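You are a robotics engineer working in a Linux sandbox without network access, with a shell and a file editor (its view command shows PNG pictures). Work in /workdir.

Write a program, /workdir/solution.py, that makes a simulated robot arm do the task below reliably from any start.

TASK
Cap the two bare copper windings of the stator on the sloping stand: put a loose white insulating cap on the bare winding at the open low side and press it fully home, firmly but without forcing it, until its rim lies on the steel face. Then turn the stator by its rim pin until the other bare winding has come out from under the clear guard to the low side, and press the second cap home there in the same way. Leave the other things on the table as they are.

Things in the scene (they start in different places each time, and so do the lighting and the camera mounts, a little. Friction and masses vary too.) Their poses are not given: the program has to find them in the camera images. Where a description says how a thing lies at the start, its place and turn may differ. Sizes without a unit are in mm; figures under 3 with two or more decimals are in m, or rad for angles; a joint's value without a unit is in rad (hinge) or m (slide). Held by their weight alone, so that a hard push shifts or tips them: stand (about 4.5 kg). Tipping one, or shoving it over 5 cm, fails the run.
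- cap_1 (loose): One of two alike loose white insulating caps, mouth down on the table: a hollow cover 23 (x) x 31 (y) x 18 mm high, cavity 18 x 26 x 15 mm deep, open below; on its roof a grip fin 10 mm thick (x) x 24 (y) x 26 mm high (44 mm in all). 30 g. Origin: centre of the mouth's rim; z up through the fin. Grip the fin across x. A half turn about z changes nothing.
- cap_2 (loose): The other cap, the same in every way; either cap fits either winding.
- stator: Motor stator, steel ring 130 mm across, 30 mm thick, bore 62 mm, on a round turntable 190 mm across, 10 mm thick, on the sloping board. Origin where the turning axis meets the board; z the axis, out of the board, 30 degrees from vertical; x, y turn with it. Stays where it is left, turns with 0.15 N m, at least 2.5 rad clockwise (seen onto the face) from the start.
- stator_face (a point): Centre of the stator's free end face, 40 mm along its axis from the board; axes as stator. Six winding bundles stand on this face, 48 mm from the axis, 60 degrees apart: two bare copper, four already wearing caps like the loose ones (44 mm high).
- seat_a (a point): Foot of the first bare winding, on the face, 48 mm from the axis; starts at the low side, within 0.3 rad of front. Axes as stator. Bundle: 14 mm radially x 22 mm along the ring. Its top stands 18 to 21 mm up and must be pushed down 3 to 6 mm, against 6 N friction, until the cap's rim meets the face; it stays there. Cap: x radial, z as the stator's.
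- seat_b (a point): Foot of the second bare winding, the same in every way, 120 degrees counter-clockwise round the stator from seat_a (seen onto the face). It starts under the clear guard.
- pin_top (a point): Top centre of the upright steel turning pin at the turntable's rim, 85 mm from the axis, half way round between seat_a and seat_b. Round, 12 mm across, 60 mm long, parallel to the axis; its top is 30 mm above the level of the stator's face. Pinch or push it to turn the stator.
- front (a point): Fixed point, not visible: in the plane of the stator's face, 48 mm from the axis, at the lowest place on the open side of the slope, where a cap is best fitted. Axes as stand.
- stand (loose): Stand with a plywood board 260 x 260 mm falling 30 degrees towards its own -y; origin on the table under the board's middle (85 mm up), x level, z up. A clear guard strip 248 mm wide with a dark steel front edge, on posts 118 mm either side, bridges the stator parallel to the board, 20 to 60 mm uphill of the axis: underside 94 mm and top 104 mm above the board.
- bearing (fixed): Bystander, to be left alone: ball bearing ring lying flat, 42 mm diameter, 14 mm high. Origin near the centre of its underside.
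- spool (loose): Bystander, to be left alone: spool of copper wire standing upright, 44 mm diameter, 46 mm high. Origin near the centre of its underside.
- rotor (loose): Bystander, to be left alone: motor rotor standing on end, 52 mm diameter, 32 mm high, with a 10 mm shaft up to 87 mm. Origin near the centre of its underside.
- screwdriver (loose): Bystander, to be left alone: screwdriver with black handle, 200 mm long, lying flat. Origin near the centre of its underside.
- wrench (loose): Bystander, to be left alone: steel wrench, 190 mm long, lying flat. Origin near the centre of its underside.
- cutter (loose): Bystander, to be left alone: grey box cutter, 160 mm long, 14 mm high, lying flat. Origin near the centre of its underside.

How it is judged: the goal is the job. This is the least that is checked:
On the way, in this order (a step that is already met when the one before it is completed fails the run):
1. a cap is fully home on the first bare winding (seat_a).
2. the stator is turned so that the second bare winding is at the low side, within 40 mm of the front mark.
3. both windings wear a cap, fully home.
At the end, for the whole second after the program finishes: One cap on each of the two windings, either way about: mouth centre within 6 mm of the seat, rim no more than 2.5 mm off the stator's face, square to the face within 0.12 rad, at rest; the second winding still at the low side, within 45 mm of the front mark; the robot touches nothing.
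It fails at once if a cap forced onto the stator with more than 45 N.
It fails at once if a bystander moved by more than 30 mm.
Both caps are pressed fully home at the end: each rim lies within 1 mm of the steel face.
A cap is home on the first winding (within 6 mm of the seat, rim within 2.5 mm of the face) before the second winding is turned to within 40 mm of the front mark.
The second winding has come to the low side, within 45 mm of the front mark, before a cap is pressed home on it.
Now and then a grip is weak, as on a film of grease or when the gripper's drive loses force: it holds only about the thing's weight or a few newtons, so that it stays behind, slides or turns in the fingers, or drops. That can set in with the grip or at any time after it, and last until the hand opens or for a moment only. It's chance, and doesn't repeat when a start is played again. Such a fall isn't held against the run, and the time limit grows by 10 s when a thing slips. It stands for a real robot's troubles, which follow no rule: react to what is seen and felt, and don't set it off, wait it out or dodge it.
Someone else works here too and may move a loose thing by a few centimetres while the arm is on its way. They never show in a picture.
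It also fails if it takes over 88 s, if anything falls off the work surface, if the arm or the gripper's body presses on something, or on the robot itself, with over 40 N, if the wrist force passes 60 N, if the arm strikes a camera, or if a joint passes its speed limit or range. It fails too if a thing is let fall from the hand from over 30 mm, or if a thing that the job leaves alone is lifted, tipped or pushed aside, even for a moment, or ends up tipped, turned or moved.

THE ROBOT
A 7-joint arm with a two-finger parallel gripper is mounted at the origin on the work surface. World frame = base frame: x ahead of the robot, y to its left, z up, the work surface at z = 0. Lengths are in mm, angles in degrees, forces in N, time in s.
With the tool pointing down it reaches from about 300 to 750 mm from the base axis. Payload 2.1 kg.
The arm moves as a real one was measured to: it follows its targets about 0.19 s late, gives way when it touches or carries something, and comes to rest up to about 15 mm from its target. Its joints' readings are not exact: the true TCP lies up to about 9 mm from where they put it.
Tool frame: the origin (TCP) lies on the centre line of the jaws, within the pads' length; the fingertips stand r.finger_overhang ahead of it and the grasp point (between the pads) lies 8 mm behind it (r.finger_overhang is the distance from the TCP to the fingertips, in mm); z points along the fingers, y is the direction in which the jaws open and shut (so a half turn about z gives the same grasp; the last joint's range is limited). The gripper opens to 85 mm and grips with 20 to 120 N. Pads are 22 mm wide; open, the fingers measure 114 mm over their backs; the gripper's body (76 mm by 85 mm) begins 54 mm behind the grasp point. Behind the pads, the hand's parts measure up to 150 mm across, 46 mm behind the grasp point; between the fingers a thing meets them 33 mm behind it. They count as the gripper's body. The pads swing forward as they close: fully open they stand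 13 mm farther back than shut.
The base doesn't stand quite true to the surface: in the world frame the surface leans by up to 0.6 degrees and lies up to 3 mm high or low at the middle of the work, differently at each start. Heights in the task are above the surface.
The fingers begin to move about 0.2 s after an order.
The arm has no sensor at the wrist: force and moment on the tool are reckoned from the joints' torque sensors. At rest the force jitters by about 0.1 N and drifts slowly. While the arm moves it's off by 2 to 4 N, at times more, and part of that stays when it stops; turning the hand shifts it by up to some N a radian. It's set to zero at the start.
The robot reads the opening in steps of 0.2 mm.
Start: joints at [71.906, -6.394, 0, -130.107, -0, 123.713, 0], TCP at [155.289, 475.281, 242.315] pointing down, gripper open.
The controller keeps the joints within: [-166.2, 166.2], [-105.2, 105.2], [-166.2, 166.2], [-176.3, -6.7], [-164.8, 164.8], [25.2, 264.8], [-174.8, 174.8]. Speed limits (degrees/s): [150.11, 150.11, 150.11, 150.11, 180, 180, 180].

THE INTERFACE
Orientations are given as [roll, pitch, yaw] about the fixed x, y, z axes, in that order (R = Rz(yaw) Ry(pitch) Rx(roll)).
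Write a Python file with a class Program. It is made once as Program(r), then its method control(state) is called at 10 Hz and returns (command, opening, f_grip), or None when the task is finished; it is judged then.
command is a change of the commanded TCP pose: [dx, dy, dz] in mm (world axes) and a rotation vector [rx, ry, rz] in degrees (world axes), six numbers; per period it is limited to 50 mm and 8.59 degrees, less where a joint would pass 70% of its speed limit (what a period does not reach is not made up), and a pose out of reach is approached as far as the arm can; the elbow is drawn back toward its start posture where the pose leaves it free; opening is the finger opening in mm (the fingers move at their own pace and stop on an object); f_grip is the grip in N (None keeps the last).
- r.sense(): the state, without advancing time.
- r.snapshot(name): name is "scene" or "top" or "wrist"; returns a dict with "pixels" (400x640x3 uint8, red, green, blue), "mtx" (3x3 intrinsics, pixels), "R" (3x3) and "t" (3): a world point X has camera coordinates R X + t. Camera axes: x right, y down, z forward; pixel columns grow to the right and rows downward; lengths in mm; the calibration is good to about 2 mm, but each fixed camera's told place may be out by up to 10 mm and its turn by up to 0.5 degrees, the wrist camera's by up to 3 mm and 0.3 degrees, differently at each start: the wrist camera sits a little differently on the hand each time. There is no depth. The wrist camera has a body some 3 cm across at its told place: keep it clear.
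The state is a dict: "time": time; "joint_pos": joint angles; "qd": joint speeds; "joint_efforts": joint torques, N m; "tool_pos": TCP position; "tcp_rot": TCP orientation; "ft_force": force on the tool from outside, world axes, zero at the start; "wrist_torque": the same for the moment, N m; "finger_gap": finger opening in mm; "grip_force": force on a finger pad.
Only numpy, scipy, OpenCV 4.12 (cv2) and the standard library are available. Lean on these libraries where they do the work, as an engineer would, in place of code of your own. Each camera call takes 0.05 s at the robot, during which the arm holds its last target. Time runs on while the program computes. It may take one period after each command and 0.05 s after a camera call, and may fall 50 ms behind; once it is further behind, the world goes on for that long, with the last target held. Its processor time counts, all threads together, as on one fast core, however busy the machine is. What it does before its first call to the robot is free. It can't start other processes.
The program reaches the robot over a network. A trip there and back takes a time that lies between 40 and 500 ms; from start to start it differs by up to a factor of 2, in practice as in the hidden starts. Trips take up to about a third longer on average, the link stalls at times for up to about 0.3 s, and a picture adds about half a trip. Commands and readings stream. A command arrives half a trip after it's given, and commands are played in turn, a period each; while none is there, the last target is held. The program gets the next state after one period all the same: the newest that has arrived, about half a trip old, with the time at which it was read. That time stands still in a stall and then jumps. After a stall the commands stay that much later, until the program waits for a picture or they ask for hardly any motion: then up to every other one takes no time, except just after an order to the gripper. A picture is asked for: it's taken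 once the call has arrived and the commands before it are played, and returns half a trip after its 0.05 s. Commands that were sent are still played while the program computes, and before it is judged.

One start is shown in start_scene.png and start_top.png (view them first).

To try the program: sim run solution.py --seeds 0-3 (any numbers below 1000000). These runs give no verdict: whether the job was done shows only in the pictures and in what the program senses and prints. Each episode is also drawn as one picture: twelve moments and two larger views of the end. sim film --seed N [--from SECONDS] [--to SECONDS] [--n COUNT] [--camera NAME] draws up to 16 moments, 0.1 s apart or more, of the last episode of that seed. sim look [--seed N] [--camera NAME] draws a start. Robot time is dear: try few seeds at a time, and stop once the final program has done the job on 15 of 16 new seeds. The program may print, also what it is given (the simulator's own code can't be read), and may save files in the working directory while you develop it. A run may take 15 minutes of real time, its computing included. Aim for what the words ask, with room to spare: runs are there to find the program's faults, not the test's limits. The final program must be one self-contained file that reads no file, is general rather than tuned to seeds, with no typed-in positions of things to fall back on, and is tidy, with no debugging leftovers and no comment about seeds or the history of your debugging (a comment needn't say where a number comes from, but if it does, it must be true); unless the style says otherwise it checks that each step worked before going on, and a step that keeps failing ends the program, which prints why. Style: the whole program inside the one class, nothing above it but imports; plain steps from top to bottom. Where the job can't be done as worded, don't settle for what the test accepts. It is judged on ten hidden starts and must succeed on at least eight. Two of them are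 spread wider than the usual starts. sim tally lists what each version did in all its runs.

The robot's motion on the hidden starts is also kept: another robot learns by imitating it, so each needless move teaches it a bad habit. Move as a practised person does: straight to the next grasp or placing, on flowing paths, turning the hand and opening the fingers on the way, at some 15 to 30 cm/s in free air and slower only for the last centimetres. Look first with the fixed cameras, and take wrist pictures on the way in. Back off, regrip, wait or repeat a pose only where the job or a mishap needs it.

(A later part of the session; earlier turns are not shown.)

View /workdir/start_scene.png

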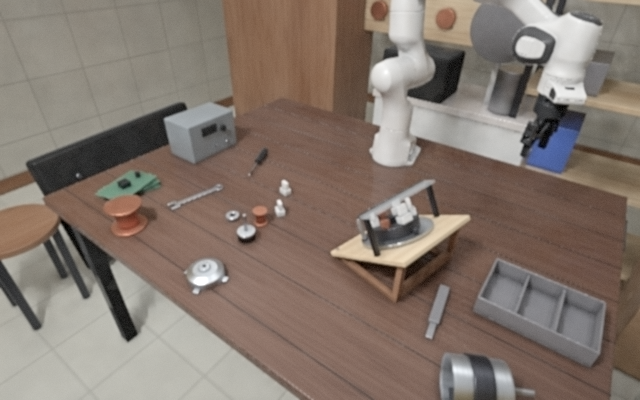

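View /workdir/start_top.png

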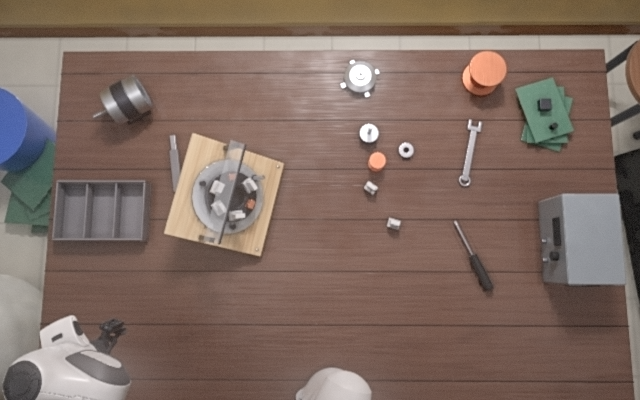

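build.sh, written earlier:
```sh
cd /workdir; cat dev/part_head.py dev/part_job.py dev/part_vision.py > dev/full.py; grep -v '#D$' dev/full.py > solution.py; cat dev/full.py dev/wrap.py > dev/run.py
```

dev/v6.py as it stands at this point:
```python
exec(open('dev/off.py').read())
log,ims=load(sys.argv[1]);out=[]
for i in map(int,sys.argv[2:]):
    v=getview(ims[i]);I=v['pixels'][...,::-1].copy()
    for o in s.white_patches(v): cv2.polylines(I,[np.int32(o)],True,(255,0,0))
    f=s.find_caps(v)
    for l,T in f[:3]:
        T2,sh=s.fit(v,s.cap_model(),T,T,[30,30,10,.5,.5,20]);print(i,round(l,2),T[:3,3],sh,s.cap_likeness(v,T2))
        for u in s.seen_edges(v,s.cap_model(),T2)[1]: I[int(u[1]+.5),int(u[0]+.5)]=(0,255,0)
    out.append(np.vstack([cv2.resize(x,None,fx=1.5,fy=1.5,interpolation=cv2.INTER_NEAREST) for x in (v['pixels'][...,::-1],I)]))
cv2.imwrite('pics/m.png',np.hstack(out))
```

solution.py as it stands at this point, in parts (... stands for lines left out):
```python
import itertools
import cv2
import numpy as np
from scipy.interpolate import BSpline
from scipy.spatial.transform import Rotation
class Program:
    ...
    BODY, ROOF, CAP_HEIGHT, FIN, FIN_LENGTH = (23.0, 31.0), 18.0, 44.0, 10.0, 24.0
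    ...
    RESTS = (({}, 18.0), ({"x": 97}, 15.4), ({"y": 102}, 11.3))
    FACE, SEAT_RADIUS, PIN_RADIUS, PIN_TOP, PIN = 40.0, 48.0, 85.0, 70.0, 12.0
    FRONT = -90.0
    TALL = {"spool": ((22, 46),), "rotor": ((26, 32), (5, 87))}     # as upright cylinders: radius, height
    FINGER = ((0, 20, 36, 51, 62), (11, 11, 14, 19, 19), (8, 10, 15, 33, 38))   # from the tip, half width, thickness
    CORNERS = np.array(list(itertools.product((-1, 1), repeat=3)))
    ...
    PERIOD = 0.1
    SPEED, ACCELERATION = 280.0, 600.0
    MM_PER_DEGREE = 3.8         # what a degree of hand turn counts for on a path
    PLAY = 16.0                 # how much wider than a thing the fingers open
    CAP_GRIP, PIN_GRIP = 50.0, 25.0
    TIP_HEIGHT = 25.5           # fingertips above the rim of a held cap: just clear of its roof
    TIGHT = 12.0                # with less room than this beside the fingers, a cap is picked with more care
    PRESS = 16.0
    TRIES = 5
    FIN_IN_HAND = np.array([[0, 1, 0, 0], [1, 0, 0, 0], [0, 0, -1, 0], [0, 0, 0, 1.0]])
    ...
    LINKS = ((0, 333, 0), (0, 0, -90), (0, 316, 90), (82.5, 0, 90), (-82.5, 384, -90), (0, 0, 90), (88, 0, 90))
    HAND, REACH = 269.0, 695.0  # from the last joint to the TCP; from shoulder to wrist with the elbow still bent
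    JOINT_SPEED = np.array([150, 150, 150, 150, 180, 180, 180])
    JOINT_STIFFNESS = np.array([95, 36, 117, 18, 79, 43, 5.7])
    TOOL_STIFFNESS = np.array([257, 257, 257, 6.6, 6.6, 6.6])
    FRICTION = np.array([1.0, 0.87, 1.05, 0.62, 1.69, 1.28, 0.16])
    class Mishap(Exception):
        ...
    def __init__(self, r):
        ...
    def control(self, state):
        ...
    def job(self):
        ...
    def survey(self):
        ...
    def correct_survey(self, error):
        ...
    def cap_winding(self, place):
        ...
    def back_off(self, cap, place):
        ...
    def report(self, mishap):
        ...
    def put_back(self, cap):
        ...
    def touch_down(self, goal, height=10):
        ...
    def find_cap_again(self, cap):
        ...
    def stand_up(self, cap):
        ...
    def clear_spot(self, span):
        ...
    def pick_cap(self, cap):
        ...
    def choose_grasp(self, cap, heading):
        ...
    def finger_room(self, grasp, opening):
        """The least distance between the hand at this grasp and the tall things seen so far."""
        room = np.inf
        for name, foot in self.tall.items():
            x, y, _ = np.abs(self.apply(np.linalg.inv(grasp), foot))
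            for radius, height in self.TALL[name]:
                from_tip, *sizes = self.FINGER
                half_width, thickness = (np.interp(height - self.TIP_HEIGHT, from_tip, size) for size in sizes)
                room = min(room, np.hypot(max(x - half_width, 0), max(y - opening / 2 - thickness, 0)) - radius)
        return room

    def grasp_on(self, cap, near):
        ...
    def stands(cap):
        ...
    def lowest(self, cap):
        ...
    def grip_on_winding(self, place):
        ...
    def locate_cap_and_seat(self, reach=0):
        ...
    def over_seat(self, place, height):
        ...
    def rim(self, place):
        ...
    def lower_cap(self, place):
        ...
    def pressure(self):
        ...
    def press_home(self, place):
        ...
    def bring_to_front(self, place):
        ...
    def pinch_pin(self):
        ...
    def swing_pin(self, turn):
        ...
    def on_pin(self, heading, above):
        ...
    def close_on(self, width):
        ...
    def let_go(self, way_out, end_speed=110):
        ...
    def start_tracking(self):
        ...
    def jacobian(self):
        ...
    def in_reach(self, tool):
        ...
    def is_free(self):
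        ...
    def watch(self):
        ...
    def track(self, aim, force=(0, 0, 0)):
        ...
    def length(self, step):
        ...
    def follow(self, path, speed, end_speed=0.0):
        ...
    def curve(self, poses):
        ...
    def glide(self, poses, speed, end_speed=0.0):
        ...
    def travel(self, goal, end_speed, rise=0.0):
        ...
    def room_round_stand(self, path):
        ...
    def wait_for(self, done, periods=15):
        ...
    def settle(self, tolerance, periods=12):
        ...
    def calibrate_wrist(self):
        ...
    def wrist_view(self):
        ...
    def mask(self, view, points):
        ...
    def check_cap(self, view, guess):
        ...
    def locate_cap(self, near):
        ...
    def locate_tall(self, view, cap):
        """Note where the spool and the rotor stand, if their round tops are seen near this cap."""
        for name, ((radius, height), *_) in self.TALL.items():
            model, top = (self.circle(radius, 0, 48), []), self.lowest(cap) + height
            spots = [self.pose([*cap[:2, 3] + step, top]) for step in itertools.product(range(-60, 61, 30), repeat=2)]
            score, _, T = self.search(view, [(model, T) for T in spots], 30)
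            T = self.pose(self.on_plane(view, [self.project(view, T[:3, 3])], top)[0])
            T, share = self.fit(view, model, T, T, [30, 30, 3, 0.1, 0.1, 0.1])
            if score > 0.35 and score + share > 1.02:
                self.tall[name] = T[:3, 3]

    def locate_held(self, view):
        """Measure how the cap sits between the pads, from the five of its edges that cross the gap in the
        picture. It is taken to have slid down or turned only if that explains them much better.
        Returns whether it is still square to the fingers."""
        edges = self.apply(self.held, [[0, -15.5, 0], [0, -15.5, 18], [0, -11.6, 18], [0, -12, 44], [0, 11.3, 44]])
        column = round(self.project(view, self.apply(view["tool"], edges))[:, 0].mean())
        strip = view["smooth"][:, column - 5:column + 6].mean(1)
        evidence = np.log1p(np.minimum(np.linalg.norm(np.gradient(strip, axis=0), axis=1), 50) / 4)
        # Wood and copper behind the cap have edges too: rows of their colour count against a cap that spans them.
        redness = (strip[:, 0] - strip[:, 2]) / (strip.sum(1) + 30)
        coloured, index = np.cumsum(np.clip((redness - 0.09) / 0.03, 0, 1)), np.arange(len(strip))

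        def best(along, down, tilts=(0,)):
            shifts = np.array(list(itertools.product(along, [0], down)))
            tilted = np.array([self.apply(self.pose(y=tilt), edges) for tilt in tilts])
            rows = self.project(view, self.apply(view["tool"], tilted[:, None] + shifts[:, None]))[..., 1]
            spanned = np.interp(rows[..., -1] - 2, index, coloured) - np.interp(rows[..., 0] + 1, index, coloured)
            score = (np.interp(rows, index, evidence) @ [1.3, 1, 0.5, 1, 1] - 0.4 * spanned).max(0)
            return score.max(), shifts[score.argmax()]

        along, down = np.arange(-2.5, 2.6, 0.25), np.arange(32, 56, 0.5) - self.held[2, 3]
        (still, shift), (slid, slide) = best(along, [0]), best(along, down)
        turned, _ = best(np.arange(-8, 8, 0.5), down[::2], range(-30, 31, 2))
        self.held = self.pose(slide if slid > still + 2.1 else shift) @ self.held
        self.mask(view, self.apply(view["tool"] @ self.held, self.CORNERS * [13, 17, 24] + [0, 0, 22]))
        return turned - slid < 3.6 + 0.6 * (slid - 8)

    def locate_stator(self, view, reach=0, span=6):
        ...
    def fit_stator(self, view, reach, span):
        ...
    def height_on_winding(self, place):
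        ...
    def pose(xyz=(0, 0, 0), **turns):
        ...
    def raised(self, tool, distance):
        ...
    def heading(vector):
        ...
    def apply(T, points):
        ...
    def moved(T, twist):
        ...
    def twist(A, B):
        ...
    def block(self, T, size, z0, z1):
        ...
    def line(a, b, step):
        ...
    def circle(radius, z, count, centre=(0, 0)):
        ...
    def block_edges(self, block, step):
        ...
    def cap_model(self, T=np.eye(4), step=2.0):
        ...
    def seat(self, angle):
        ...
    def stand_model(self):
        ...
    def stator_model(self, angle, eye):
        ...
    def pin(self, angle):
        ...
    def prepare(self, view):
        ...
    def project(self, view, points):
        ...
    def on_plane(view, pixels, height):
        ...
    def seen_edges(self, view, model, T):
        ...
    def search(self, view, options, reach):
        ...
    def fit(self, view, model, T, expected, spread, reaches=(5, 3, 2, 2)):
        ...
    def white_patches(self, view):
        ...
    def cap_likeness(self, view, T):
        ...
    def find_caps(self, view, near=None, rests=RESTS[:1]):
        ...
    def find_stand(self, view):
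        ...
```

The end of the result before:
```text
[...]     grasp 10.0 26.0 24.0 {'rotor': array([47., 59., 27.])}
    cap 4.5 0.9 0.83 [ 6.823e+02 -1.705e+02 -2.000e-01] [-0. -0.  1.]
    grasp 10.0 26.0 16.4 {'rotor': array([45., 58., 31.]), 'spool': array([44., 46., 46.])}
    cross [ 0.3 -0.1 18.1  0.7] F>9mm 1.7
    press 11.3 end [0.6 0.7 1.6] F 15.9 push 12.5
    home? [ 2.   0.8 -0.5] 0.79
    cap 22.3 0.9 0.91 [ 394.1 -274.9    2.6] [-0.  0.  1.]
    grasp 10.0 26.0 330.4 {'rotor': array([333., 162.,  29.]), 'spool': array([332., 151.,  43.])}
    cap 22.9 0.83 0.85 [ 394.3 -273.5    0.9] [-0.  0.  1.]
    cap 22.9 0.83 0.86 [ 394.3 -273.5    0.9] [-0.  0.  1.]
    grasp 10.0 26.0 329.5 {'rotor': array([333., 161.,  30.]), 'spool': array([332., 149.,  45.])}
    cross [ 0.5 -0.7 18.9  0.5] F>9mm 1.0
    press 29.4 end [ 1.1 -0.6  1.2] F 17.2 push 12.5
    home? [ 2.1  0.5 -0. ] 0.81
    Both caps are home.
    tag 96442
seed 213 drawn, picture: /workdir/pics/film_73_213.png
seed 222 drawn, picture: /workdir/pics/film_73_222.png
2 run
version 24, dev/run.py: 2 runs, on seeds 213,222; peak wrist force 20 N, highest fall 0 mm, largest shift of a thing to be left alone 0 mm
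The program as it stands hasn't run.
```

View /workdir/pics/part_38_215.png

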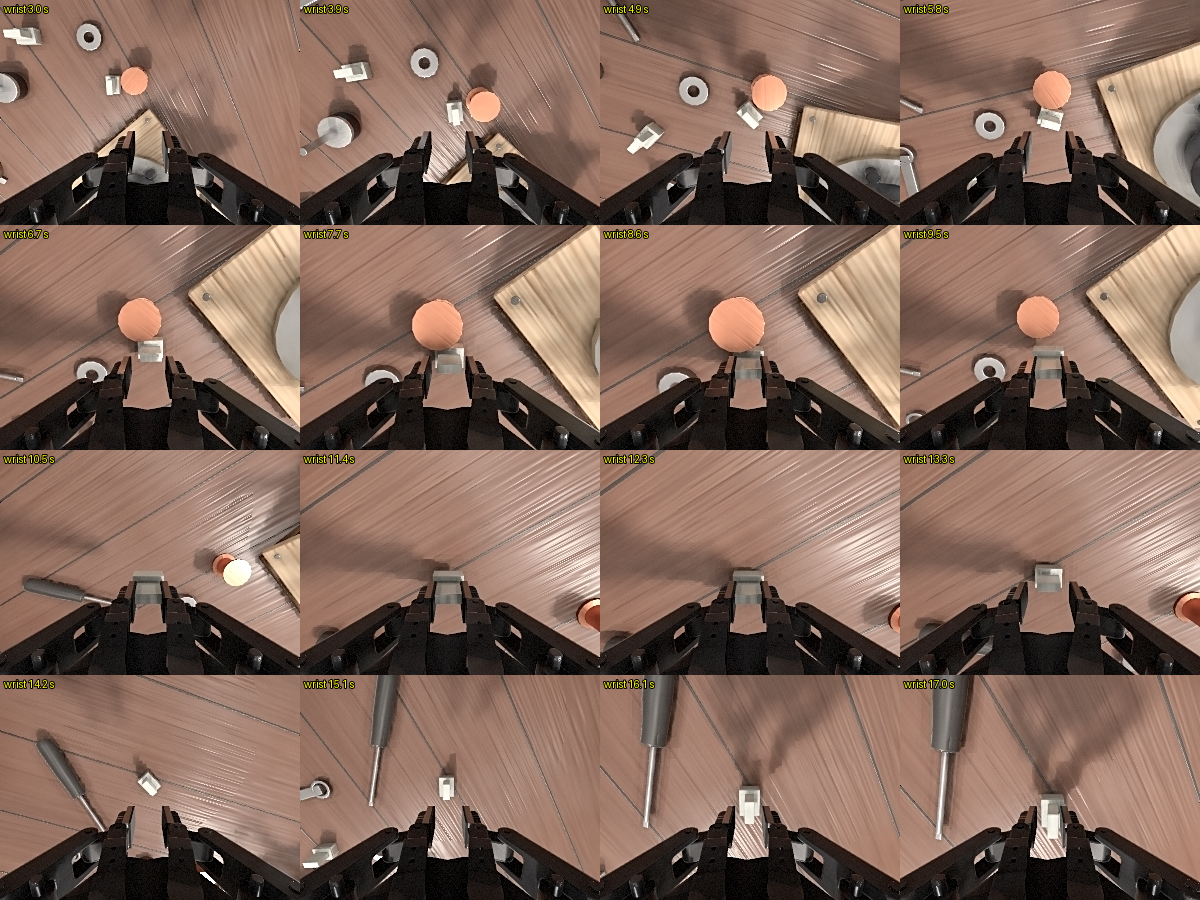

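```bash
cd /workdir && python3 - <<'E'
p='/workdir/dev/part_job.py';t=open(p).read()
def rep(a,b):
    global t
    assert t.count(a)==1,a
    t=t.replace(a,b)
rep('''        for name, ((radius, height), *_) in self.TALL.items():
''','''        found = []
        for name, ((radius, height), *_) in self.TALL.items():
''')
rep('''                self.tall[name] = T[:3, 3]
''','''                found.append((score + share, name, T[:3, 3]))
        # One top may pass for both things: then the better fit names it.
        for merit, name, place in found:
            if not any(other > merit and np.linalg.norm(place - there) < 35 for other, _, there in found):
                self.tall[name] = place
''')
rep('''for name, foot in self.tall.items():
            x, y, _ = np.abs(self.apply(np.linalg.inv(grasp), foot))''','''for name, place in self.tall.items():
            x, y, _ = np.abs(self.apply(np.linalg.inv(grasp), place))''')
open(p,'w').write(t)
E
sh dev/build.sh; cat > dev/v18.py <<'E'
exec(open('dev/off.py').read())
import io,contextlib
for tag,idx in (('34987',(2,3)),('96442',(2,3)),('37755',(2,3))):
    log,ims=load(tag)
    for i in idx:
        v=getview(ims[i]);T=v['tool'];s.tall={}
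        with contextlib.redirect_stdout(io.StringIO()): c=s.locate_cap(s.pose([*T[:2,3],s.table],z=s.heading(T[:3,1])))
        print(tag,i,s.tall)
# rotor straight beside the cap, and diagonal
cap=s.pose([500,0,0],z=90)
for name in s.TALL:
  for d in (40,46,55,65):
    o=[]
    for a in (0,30,45,60,90):
        s.tall={name:np.array([500+d*np.sin(np.radians(a)),d*np.cos(np.radians(a)),40])};g,w,op,room=s.choose_grasp(cap,0);o.append('%d/%d s%d r%.0f'%(w,op,np.linalg.norm(g[:2,3]-cap[:2,3]),room))
    print(name,d,o)
E
python3 dev/v18.py; awk 'length>120{print FNR": "length}' solution.py; sed -n 8,300p solution.py
```

```text
34987 2 {'spool': array([ 712.2, -107.1,   49. ])}
34987 3 {'spool': array([ 711.3, -106.4,   47.4])}
96442 2 {'rotor': array([ 730.8, -111.2,   21.9])}
96442 3 {'spool': array([ 725.9, -124.1,   45.9])}
37755 2 {'spool': array([465.9, -88.2,  42. ])}
37755 3 {'spool': array([465. , -87.3,  41.3])}
spool 40 ['10/19 s0 r-2', '10/19 s6 r-1', '10/19 s6 r3', '10/19 s6 r8', '10/26 s0 r7']
spool 46 ['10/19 s0 r4', '10/19 s6 r5', '10/19 s6 r8', '10/26 s0 r7', '10/26 s0 r13']
spool 55 ['10/26 s0 r10', '10/26 s0 r7', '10/26 s0 r10', '10/26 s0 r15', '10/26 s0 r22']
spool 65 ['10/26 s0 r20', '10/26 s0 r17', '10/26 s0 r20', '10/26 s0 r24', '10/26 s0 r32']
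rotor 40 ['10/19 s0 r-5', '10/19 s6 r-4', '10/19 s6 r-1', '10/19 s6 r4', '10/19 s6 r9']
rotor 46 ['10/26 s0 r-5', '10/19 s6 r2', '10/19 s6 r5', '10/19 s6 r9', '10/26 s0 r9']
rotor 55 ['10/19 s0 r3', '10/19 s6 r10', '10/26 s0 r7', '10/26 s0 r11', '10/26 s0 r18']
rotor 65 ['10/26 s0 r9', '10/26 s0 r10', '10/26 s0 r17', '10/26 s0 r21', '10/26 s0 r28']

class Program:
    """Caps the two bare windings of the stator. Lengths in mm, angles in degrees, poses as 4x4 matrices.

    The steps are generators that yield one command per period; job() is the whole task.
    The board's frame has its origin on the stator's axis, x level, y uphill and z out of the board.
    """

    # The parts.
    BODY, ROOF, CAP_HEIGHT, FIN, FIN_LENGTH = (23.0, 31.0), 18.0, 44.0, 10.0, 24.0
    # How a cap can rest (upright, on its end, on its side): its turn and the height of its roof's middle.
    RESTS = (({}, 18.0), ({"x": 97}, 15.4), ({"y": 102}, 11.3))
    FACE, SEAT_RADIUS, PIN_RADIUS, PIN_TOP, PIN = 40.0, 48.0, 85.0, 70.0, 12.0
    FRONT = -90.0
    TALL = {"spool": ((22, 46),), "rotor": ((26, 32), (5, 87))}     # as upright cylinders: radius, height
    FINGER = ((0, 20, 36, 51, 62), (11, 11, 14, 19, 19), (8, 10, 15, 33, 38))   # from the tip, half width, thickness
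    CORNERS = np.array(list(itertools.product((-1, 1), repeat=3)))

    # The work.
    PERIOD = 0.1
    SPEED, ACCELERATION = 280.0, 600.0
    MM_PER_DEGREE = 3.8         # what a degree of hand turn counts for on a path
    PLAY = 16.0                 # how much wider than a thing the fingers open
    CAP_GRIP, PIN_GRIP = 50.0, 25.0
    TIP_HEIGHT = 25.5           # fingertips above the rim of a held cap: just clear of its roof
    TIGHT = 12.0                # with less room than this beside the fingers, a cap is picked with more care
    PRESS = 16.0
    TRIES = 5
    FIN_IN_HAND = np.array([[0, 1, 0, 0], [1, 0, 0, 0], [0, 0, -1, 0], [0, 0, 0, 1.0]])

    # The arm: link table (a, d, alpha), and servo stiffness and joint friction as fitted to logged moves.
    LINKS = ((0, 333, 0), (0, 0, -90), (0, 316, 90), (82.5, 0, 90), (-82.5, 384, -90), (0, 0, 90), (88, 0, 90))
    HAND, REACH = 269.0, 695.0  # from the last joint to the TCP; from shoulder to wrist with the elbow still bent
    JOINT_SPEED = np.array([150, 150, 150, 150, 180, 180, 180])
    JOINT_STIFFNESS = np.array([95, 36, 117, 18, 79, 43, 5.7])
    TOOL_STIFFNESS = np.array([257, 257, 257, 6.6, 6.6, 6.6])
    FRICTION = np.array([1.0, 0.87, 1.05, 0.62, 1.69, 1.28, 0.16])

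    class Mishap(Exception):
        """A step went wrong in a way that another try may mend."""

    def __init__(self, r):
        cv2.setNumThreads(1)
        self.r = r
        self.steps = self.job()
        self.opening, self.grip = 85.0, self.CAP_GRIP
        self.gripped = 0.0      # width of what the fingers hold
        self.held = None        # pose of the cap last gripped, in the tool frame
        self.capped = []        # the windings done so far, as degrees round from seat_a
        self.tall = {}          # where the bystanders that are taller than the fingertips have been seen
        self.table = 0.0        # height of the table as the arm reckons it

    def control(self, state):
        self.state = state
        self.tool = self.pose(state["tool_pos"], **dict(zip("xyz", state["tcp_rot"])))
        try:
            return next(self.steps), self.opening, self.grip
        except StopIteration:
            return None
        except (RuntimeError, self.Mishap) as reason:
            print("Stopped:", reason)
            return None

    # ------------------------------------------------------------------ the task

    def job(self):
        self.start_tracking()
        self.survey()
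        yield from self.cap_winding(0)
        yield from self.bring_to_front(120)
        yield from self.cap_winding(120)
        print("Both caps are home.")

    def survey(self):
        """Find the stand, the stator's turn and the loose caps from above; calibrate the wrist camera."""
        top = self.top = self.prepare(self.r.snapshot("top"))
        self.calibrate_wrist()
        self.board = self.find_stand(top)
        turns = np.arange(-24.0, 25, 4)
        model = self.stator_model(self.FRONT, top["eye"])
        self.angle = self.FRONT + turns[self.search(top, [(model, self.board @ self.pose(z=a)) for a in turns], 1)[1]]
        self.loose = []
        for _, cap in self.find_caps(top):
            if len(self.loose) < 2 and all(np.linalg.norm(cap[:3, 3] - T[:3, 3]) > 25 for T in self.loose):
                self.loose.append(cap)
        if len(self.loose) < 2:
            raise RuntimeError("two loose caps are not to be seen from above")
        self.loose.sort(key=lambda T: np.linalg.norm(T[:3, 3] - self.board[:3, 3]))

    def correct_survey(self, error):
        """The overhead camera misplaces all things alike: shift them by its error at the first cap,
        unless that is so large that the cap must have been moved."""
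        if np.linalg.norm(error) < 28:
            shift = self.pose([*error, 0])
            self.board, self.loose = shift @ self.board, [shift @ cap for cap in self.loose]

    def cap_winding(self, place):
        """Fetch a cap and press it home on the winding this many degrees round from seat_a."""
        cap = self.loose.pop(0)
        for attempt in range(self.TRIES):
            try:
                if attempt > 0 and (yield from self.back_off(cap, place)):
                    yield from self.grip_on_winding(place)
                else:
                    if attempt > 0:
                        cap = yield from self.find_cap_again(cap)
                    if not self.stands(cap):
                        cap = yield from self.stand_up(cap)
                    expected, cap = cap, (yield from self.pick_cap(cap))
                    if attempt == 0 and not self.capped:
                        self.correct_survey(cap[:2, 3] - expected[:2, 3])
                    yield from self.travel(self.over_seat(place, 72), end_speed=90, rise=105)
                    self.locate_cap_and_seat(reach=15)
                    yield from self.lower_cap(place)
                yield from self.press_home(place)
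                yield from self.let_go(self.board[:3, 2])
                height = self.height_on_winding(place)
                # The picture tells the height to about 2 mm, so on a later try the firm stop counts for more.
                if height is not None and height < (5 if attempt else 3):
                    self.capped.append(place)
                    return
                self.report("the cap is not home")
            except self.Mishap as mishap:
                self.report(mishap)
        raise RuntimeError("no cap could be brought home on the winding")

    def back_off(self, cap, place):
        """Empty the hand and draw back after a mishap. True if the cap is then on the winding."""
        if self.gripped:
            yield from self.put_back(cap)
        seat = self.board @ self.seat(self.angle + place)
        at_winding = np.linalg.norm(self.tool[:3, 3] - seat[:3, 3]) < 110
        yield from self.let_go(-self.aim[:3, 2], 0)
        return at_winding and self.height_on_winding(place) is not None

    def report(self, mishap):
        print(f"At {self.state['time']:.1f} s {mishap}.")

    def put_back(self, cap):
        """Put a badly held cap down where it came from."""
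        self.in_contact = False
        grasp = self.grasp_on(cap, self.heading(self.aim[:3, 0]) / 2)
        yield from self.travel(self.raised(grasp, 105), end_speed=110, rise=60)
        yield from self.touch_down(grasp, 25)

    def touch_down(self, goal, height=10):
        """Come down to this height above the goal, then on slowly until the table is felt."""
        yield from self.glide([self.pose([0, 0, height + 25]) @ goal, self.pose([0, 0, height]) @ goal], 220, 30)
        unloaded, self.in_contact = self.state["ft_force"][2], True
        for z in np.arange(height, -18, -2.0):
            if self.state["ft_force"][2] > unloaded + 3:
                break
            yield self.track(self.pose([0, 0, z]) @ goal)
        yield self.track(self.pose([0, 0, self.tool[2, 3] - self.aim[2, 3]]) @ self.aim)

    def find_cap_again(self, cap):
        """Look for a cap that stayed behind or fell: from here, then from higher up over where it may be."""
        middle = (self.tool[:2, 3] + cap[:2, 3]) / 2
        overlook = self.pose([*middle, 230], x=180, z=self.heading(middle))
        for offset in (None, 30, 130, -90):
            if offset is not None:
                yield from self.travel(overlook @ self.pose([offset, 0, 0]), 0)
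            view = self.wrist_view()
            guesses = [T for likeness, T in self.find_caps(view, rests=self.RESTS) if likeness > 0.45]
            for merit, T in sorted([self.check_cap(view, T) for T in guesses[:9]], key=lambda c: -c[0]):
                other = self.stands(T) and any(np.linalg.norm(T[:2, 3] - L[:2, 3]) < 45 for L in self.loose)
                if merit > 1.5 and not other:
                    return T
        raise RuntimeError("the lost cap is nowhere to be seen on the table")

    def stand_up(self, cap):
        """Take a fallen cap to a clear spot, regrip it there with the hand leaning over its fin, and tip it up."""
        cap = yield from self.pick_cap(cap)
        width, tilt = self.gripped, np.degrees(np.arccos(cap[2, 2]))
        fin_side = np.sign(cap[:3, 2] @ self.aim[:3, 0])
        spot = self.clear_spot(160)
        across = 90 * np.sign(self.heading(self.aim[:3, 0]) - self.heading(self.aim[:3, 3]))
        laid = self.pose([*spot, self.aim[2, 3]], x=180, z=self.heading(spot) + across)
        cap = laid @ np.linalg.inv(self.aim) @ cap
        yield from self.travel(self.raised(laid, 110), end_speed=110, rise=120)
        yield from self.touch_down(laid)
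        self.opening, self.gripped = width + self.PLAY, 0.0
        yield from self.wait_for(lambda: self.state["finger_gap"] > width + 5)
        leaning = self.pose([0, 0, self.aim[2, 3] - laid[2, 3] + 1]) @ laid @ self.pose(y=-fin_side * 48)
        self.in_contact = False
        yield from self.glide([leaning], 160)
        yield from self.settle(3.0)
        yield from self.close_on(width)
        tipped = leaning @ self.pose(y=fin_side * tilt)
        yield from self.glide([self.pose([0, 0, 50]) @ leaning, self.pose([0, 0, 45]) @ tipped], 180, 60)
        yield from self.touch_down(tipped)
        yield from self.let_go(np.array([0, 0, 1.0]), 70)
        cap = tipped @ np.linalg.inv(leaning) @ cap
        return self.pose([*cap[:2, 3], self.table], z=self.heading(cap[:3, 0]))

    def clear_spot(self, span):
        """A place on the table, near and in easy reach, with room for the hand this far to either side."""
        picture = np.uint8(self.top["smooth"])
        things = cv2.morphologyEx(cv2.absdiff(picture, cv2.medianBlur(picture, 61)).max(2), cv2.MORPH_OPEN,
                                  np.ones((3, 3))) > 30
        free = np.uint8(~things)
        outline = self.apply(self.board, self.CORNERS * [130, 130, 0])
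        cv2.fillConvexPoly(free, cv2.convexHull(np.int32(self.project(self.top, outline))), 0)
        room = cv2.distanceTransform(free, cv2.DIST_L2, 3) * self.top["eye"][2] / self.top["mtx"][0, 0]
        best = (-np.inf, None)
        for bearing, reach in itertools.product(range(-60, 61, 5), range(400, 601, 20)):
            strip = self.apply(self.pose(z=bearing), [[reach, y, 0] for y in np.linspace(-span, span, 9)])
            u, v = np.clip(self.project(self.top, strip), 0, np.array(room.shape[::-1]) - 1).astype(int).T
            worth = min(room[v, u].min(), 90) - 0.03 * np.linalg.norm(strip[4] - self.aim[:3, 3])
            best = max(best, (worth, strip[4, :2]), key=lambda b: b[0])
        return best[1]

    def pick_cap(self, cap):
        """Come down on the cap, looking twice on the way in, and grip it. Returns where it was."""
        # Of the two ways round, take the one that needs least turning, now and on the way to the stator.
        bearing = self.heading(cap[:3, 3])
        wanted = (self.heading(self.aim[:3, 0]) + 2 * self.heading(self.board[:3, 0])) / 3
        heading = self.heading(self.grasp_on(cap, np.clip(wanted, bearing - 55, bearing + 55))[:3, 0])
        grasp, width, self.opening, room = self.choose_grasp(cap, heading)
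        self.grip = self.CAP_GRIP
        yield from self.travel(self.raised(grasp, 100), end_speed=110)
        for look in range(self.TRIES):
            seen = self.locate_cap(cap)
            if seen is None:
                yield from self.settle(5.0)
                seen = self.locate_cap(cap)
            if seen is None:
                raise self.Mishap("no cap stands where one was expected")
            cap, before = seen, grasp
            grasp, width, self.opening, room = self.choose_grasp(cap, heading)
            change = self.length(self.twist(before, grasp))
            if look > 0 and change < 15:
                break
            yield from self.glide([self.raised(grasp, 65), self.raised(grasp, 42)], np.clip(change, 130, 240), 60)
        if room < self.TIGHT:
            yield from self.glide([self.raised(grasp, 36), self.raised(grasp, 28)], 40)
            yield from self.settle(1.5)
        yield from self.glide([self.raised(grasp, 25), grasp], 30 if room < self.TIGHT else 70)
        yield from self.settle(3.0)
        self.table = self.lowest(cap)
        yield from self.close_on(width)
        in_hand = np.linalg.inv(self.tool) @ cap
        self.held = self.pose(in_hand[:3, 3] * [1, 0, 1]) @ self.FIN_IN_HAND
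        if room < self.TIGHT:
            yield from self.glide([self.raised(grasp, 50)], 60, 60)
        if width != self.FIN_LENGTH:
            return cap
        # A cap that could only be taken by its fin's ends is put down in the open and gripped afresh.
        laid = self.pose([*self.clear_spot(40) - grasp[:2, 3], 0]) @ grasp
        yield from self.travel(self.raised(laid, 80), end_speed=110, rise=60)
        yield from self.touch_down(laid)
        yield from self.let_go(np.array([0, 0, 1.0]))
        return (yield from self.pick_cap(laid @ in_hand))

    def choose_grasp(self, cap, heading):
        """The plainest grasp that keeps the fingers off the spool and the rotor: as usual, with less play,
        toward one end of the fin, or on the fin's two ends. Returns the tool's pose, the width gripped,
        the opening and the room that is left."""
        grasp = self.grasp_on(cap, heading)
        if not self.stands(cap):
            width = self.BODY[int(abs(cap[2, 0]) > 0.7)]
            return grasp, width, width + self.PLAY, np.inf
        crosswise = grasp @ self.pose(z=90 * np.sign(heading - self.heading(cap[:3, 3])))
        options = [(grasp, self.FIN, self.FIN + self.PLAY)]
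        options += [(T @ self.pose([shift, 0, 0]), width, width + 9)
                    for T, width in ((grasp, self.FIN), (crosswise, self.FIN_LENGTH)) for shift in (0, -6, 6)]
        options = [(T, width, opening, self.finger_room(T, opening)) for T, width, opening in options]
        return max(options, key=lambda option: min(option[3], 4))

    def finger_room(self, grasp, opening):
        """The least distance between the hand at this grasp and the tall things seen so far."""
        room = np.inf
        for name, place in self.tall.items():
            x, y, _ = np.abs(self.apply(np.linalg.inv(grasp), place))
            for radius, height in self.TALL[name]:
                from_tip, *sizes = self.FINGER
                half_width, thickness = (np.interp(height - self.TIP_HEIGHT, from_tip, size) for size in sizes)
                room = min(room, np.hypot(max(x - half_width, 0), max(y - opening / 2 - thickness, 0)) - radius)
        return room

    def grasp_on(self, cap, near):
        """Tool pose on a standing cap's fin or a fallen cap's body, the way round that is nearer to this heading."""
        if self.stands(cap):
            place, along = cap[:3, 3] + [0, 0, self.TIP_HEIGHT + self.r.finger_overhang], cap[:3, 1]
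        else:
            place, along = [*self.apply(cap, [0, 0, 22])[:2], self.lowest(cap) + 21], cap[:3, 2]
        return self.pose(place, x=180, z=near + (self.heading(along) - near + 90) % 180 - 90)

    @staticmethod
    def stands(cap):
        return cap[2, 2] > 0.7

    def lowest(self, cap):
```

```bash
cd /workdir && python3 - <<'E'
p='/workdir/dev/part_job.py';t=open(p).read()
def rep(a,b):
    global t
    assert t.count(a)==1,a
    t=t.replace(a,b)
rep('''        found = []
        for name, ((radius''','''        for name, ((radius''')
a=t.index("                found.append((score + share");b=t.index("    def locate_held")
rep(t[a:b],'''                self.tall.append((name, T[:3, 3]))

''')
rep("for name, place in self.tall.items():","for name, place in self.tall:")
rep('''"""Note where the spool and the rotor stand, if their round tops are seen near this cap."""''','''"""Note the round tops near this cap that could be the spool's or the rotor's."""''')
rep("self.pose(z=90 * np.sign(heading - self.heading(cap[:3, 3])))","self.pose(z=np.copysign(90, heading - self.heading(cap[:3, 3])))")
rep("{k: (v - cap[:3, 3]).round() for k, v in self.tall.items()}","[(k, (v - cap[:3, 3]).round()) for k, v in self.tall]")
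open(p,'w').write(t)
p='/workdir/dev/part_head.py';t=open(p).read()
rep("        self.tall = {}          # where the bystanders that are taller than the fingertips have been seen","        self.tall = []          # sightings (name, place) of bystanders that stand higher than the fingertips go")
rep('''    TALL = {"spool": ((22, 46),), "rotor": ((26, 32), (5, 87))}     # as upright cylinders: radius, height
    FINGER = ((0, 20, 36, 51, 62), (11, 11, 14, 19, 19), (8, 10, 15, 33, 38))   # from the tip, half width, thickness
''','''    # The tall bystanders as upright cylinders (radius, height).
    TALL = {"spool": ((22, 46),), "rotor": ((26, 32), (5, 87))}
    # A finger's rough outline: distances from its tip, and its half width and thickness there.
    FINGER = ((0, 20, 36, 51, 62), (11, 11, 14, 19, 19), (8, 10, 15, 33, 38))
''')
open(p,'w').write(t)
E
sh dev/build.sh; sed -i 's/s.tall={}/s.tall=[]/; s/s.tall={name:\(np.array(\[[^]]*\])\)}/s.tall=[(name,\1)]/' dev/v18.py; python3 dev/v18.py; awk 'length>120{print FNR": "length}' solution.py; grep -c '#D' solution.py; sim run solution.py --seeds 230-234 2>&1 | cut -c1-200 | grep -v drawn; sim tally | tail -1
```

```text
34987 2 [('spool', array([ 712.2, -107.1,   49. ])), ('rotor', array([ 722.9, -102.8,   32. ]))]
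34987 3 [('spool', array([ 711.3, -106.4,   47.4])), ('rotor', array([ 721.9, -103.3,   32.5]))]
96442 2 [('rotor', array([ 730.8, -111.2,   21.9]))]
96442 3 [('spool', array([ 725.9, -124.1,   45.9])), ('rotor', array([ 727.1, -112.9,   31.2]))]
37755 2 [('spool', array([465.9, -88.2,  42. ]))]
37755 3 [('spool', array([465. , -87.3,  41.3]))]
spool 40 ['24/33 s0 r7', '24/33 s6 r8', '10/19 s6 r3', '10/19 s6 r8', '10/26 s0 r7']
spool 46 ['10/19 s0 r4', '10/19 s6 r5', '10/19 s6 r8', '10/26 s0 r7', '10/26 s0 r13']
spool 55 ['10/26 s0 r10', '10/26 s0 r7', '10/26 s0 r10', '10/26 s0 r15', '10/26 s0 r22']
spool 65 ['10/26 s0 r20', '10/26 s0 r17', '10/26 s0 r20', '10/26 s0 r24', '10/26 s0 r32']
rotor 40 ['24/33 s6 r9', '24/33 s6 r4', '10/19 s6 r-1', '10/19 s6 r4', '10/19 s6 r9']
rotor 46 ['24/33 s0 r9', '24/33 s6 r9', '10/19 s6 r5', '10/19 s6 r9', '10/26 s0 r9']
rotor 55 ['24/33 s0 r18', '10/19 s6 r10', '10/26 s0 r7', '10/26 s0 r11', '10/26 s0 r18']
rotor 65 ['10/26 s0 r9', '10/26 s0 r10', '10/26 s0 r17', '10/26 s0 r21', '10/26 s0 r28']
0
seed 230: ran (33.93 s, 0.13 s of it while the program computed)
  peaks (forces smoothed over 0.04 s; joint_speed as a share of its limit): {'wrist_N': 19.15, 'joint_speed': 0.43}
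  printed:
    Both caps are home.
seed 231: ran (34.43 s, 0.23 s of it while the program computed)
  peaks (forces smoothed over 0.04 s; joint_speed as a share of its limit): {'wrist_N': 19.7, 'joint_speed': 0.43}; upsets: ['cap_1 was moved 26 mm at 2.6 s']
  printed:
    At 28.4 s the cap caught on the winding.
    Both caps are home.
seed 232: ran (9.92 s, 0.34 s of it while the program computed)
  peaks (forces smoothed over 0.04 s; joint_speed as a share of its limit): {'wrist_N': 1.83, 'joint_speed': 0.38}
  printed:
    Stopped: the stator cannot be made out in the wrist picture
seed 233: ran (31.74 s, 0.28 s of it while the program computed)
  peaks (forces smoothed over 0.04 s; joint_speed as a share of its limit): {'wrist_N': 19.56, 'joint_speed': 0.43}
  printed:
    Both caps are home.
seed 234: ran (29.83 s, 0.13 s of it while the program computed)
  peaks (forces smoothed over 0.04 s; joint_speed as a share of its limit): {'wrist_N': 18.96, 'joint_speed': 0.43}; upsets: ['cap_1 was moved 15 mm at 3.4 s']
  printed:
    Both caps are home.
5 run
version 25, solution.py as it stands: 5 runs, on seeds 230-234; peak wrist force 20 N, highest fall 0 mm, largest shift of a thing to be left alone 0 mm
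```

```bash
cd /workdir && sim run dev/run.py --seeds 232 2>&1 | cut -c1-200
```

```bash
cd /workdir && ls pics/film_*_232.png; cp $(ls pics/film_*_232.png | head -1) pics/m.png
```

View /workdir/pics/m.png

```text
seed 232: ran (10.04 s, 0.45 s of it while the program computed)
  peaks (forces smoothed over 0.04 s; joint_speed as a share of its limit): {'wrist_N': 1.69, 'joint_speed': 0.38}
  printed:
    calib [ 1.3 -2.5 -2.9] 0.9
    cap 4.4 0.9 0.98 [ 600.8 -210.9   -2.6] [-0.   -0.01  1.  ]
    grasp 10.0 26.0 23.6 [('rotor', array([70., 39., 27.]))]
    cap 5.2 0.88 0.92 [ 599.9 -209.    -2.3] [-0.   -0.01  1.  ]
    grasp 10.0 26.0 23.2 [('rotor', array([71., 37., 27.])), ('spool', array([56., 42., 52.])), ('rotor', array([71., 39., 27.]))]
    held 8.8 0.4 D -0.8 [-0.25  0.    0.  ] [-1.2  0.  -1.9] [-0.3  0.  35.4]
    Stopped: the stator cannot be made out in the wrist picture
    tag 27449
seed 232 drawn, picture: /workdir/pics/film_79_232.png
1 run
```

```text
pics/film_78_232.png
pics/film_79_232.png
```

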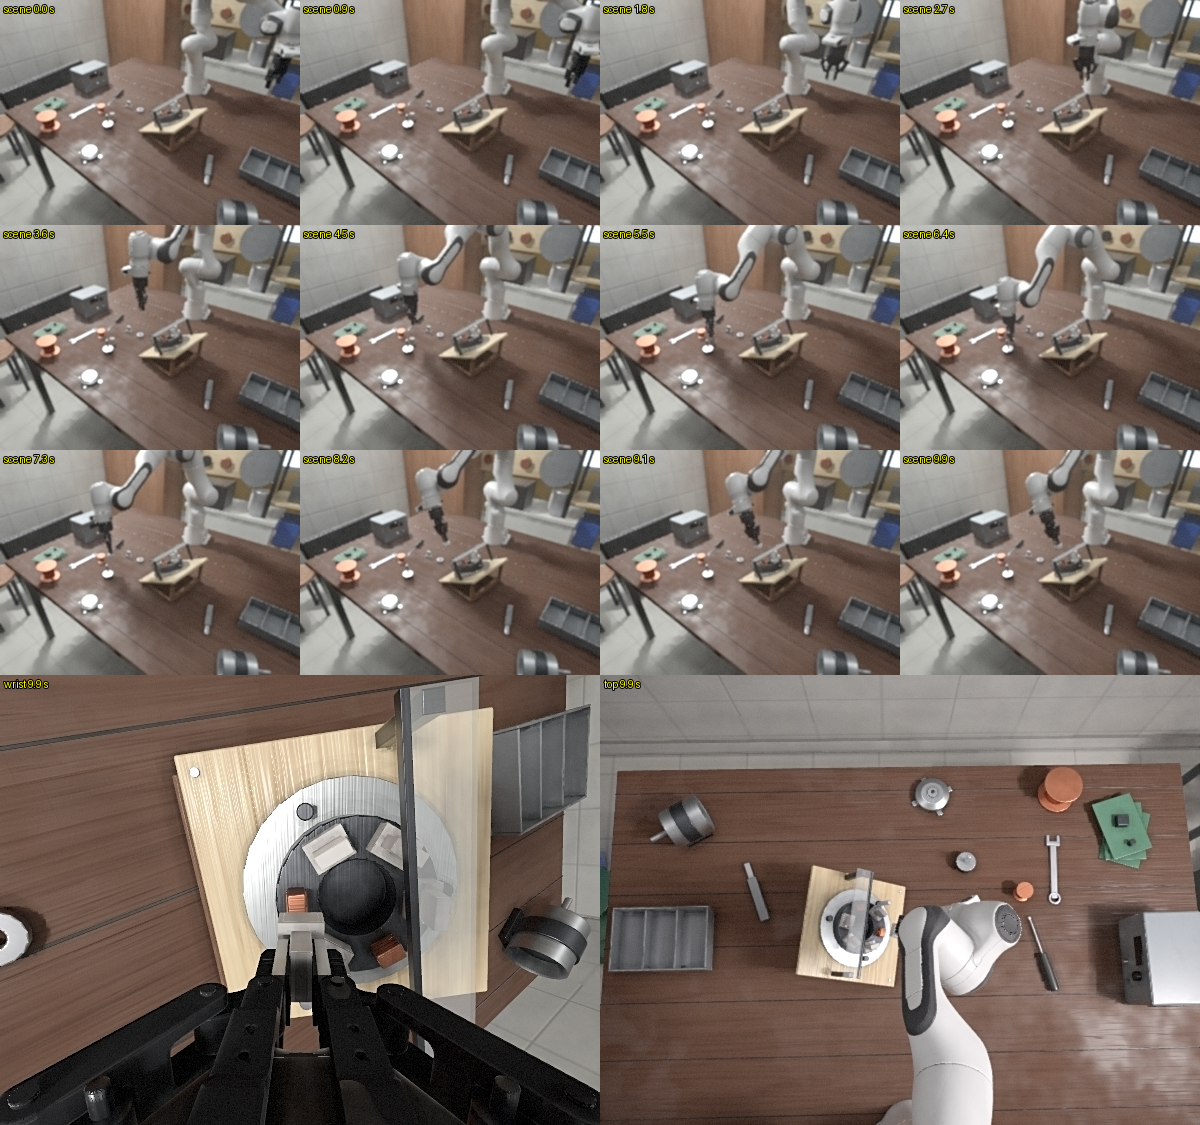

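```bash
cd /workdir && cp data/r_27449.pkl keep/; cat > dev/v19.py <<'E'
exec(open('dev/off.py').read())
log,ims=load('27449');im=ims[-1]
top=s.prepare(ims[0]);s.board=ims[0]['know']['board'];s.table=0;print(s.board[:3,3],s.heading(s.board[:3,0]),ims[0]['know']['angle'])
print([(round(l,2),T[:3,3]) for l,T in s.find_caps(top)])
J=cv2.resize(top['pixels'][100:330,150:500,::-1],None,fx=2.6,fy=2.6)
for u in s.seen_edges(top,s.stand_model(),s.board)[1]: cv2.circle(J,tuple(np.int32((u+.5-[150,100])*2.6)),1,(0,255,0),-1)
v=getview(im);s.locate_held(v);out=[]
print(s.board[:3,3])
for reach,span in ((None,0),(15,24),(45,45)):
    sh,B,A=s.fit_stator(v,reach,span) if reach else (0,s.board,s.angle)
    print(sh,s.twist(s.board,B),A);I=v['pixels'][...,::-1].copy()
    for m in (s.stator_model(A,v['eye']),s.stand_model()):
        for u in s.seen_edges(v,m,B)[1]: cv2.circle(I,(int(u[0]+.5),int(u[1]+.5)),1,(0,160,0),-1)
    out.append(cv2.resize(I[:,130:530],None,fx=1.5,fy=1.5))
o=np.hstack(out);K=np.zeros((600,1800,3),np.uint8);K[:J.shape[0],:J.shape[1]]=J
cv2.imwrite('pics/m.png',np.vstack([o,K]))
E
python3 dev/v19.py
```

View /workdir/pics/m.png

```text
[482.7 126.8  85.2] -8.5456661087039 -98.0
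[(np.float64(0.86), array([ 436.3, -216.7,   -0.1])), (np.float64(0.85), array([ 587. , -201.6,   -0.1])), (np.float64(0.54), array([ 426.5, -125.7,   -0.2])), (np.float64(0.52), array([388.9, 264.3,  -0.1])), (np.float64(0.51), array([635.8, 228.9,  -0.6])), (np.float64(0.51), array([390.3, 265.7,   1.3])), (np.float64(0.5), array([154. , 721.3,  -0.7])), (np.float64(0.5), array([587.8,  12.6,   1. ])), (np.float64(0.49), array([179.4, 675.8,  -1.5])), (np.float64(0.49), array([587.8,  12.7,   0.4])), (np.float64(0.46), array([ 286.9, -756.2,   -0.5])), (np.float64(0.45), array([634. , 104.4,  -0.5])), (np.float64(0.44), array([354.5,  42.3,   0.2])), (np.float64(0.44), array([633.7, 104.4,   1.4])), (np.float64(0.43), array([ 500.8, -653.1,    1.6])), (np.float64(0.41), array([ 286.7, -645. ,   -0.5])), (np.float64(0.34), array([114.7, 615.8,  -0.9])), (np.float64(0.11), array([ 566.1, -310. ,   -1.6])), (np.float64(0.11), array([ 565.9, -309.9,    0.2]))]
held 8.8 0.4 D -0.7 [0. 0. 0.] [-1.   0.  -1.9] [-0.5  0.  35.4]
[495.7 119.5  85.2]
0 [0. 0. 0. 0. 0. 0.] -98.0
0.5263157894736842 [-4.1  1.8 -6.7 -0.8  0.3  0.7] -96.509435427494
0.5263157894736842 [-4.1  1.8 -6.7 -0.8  0.3  0.7] -96.509435427494
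```

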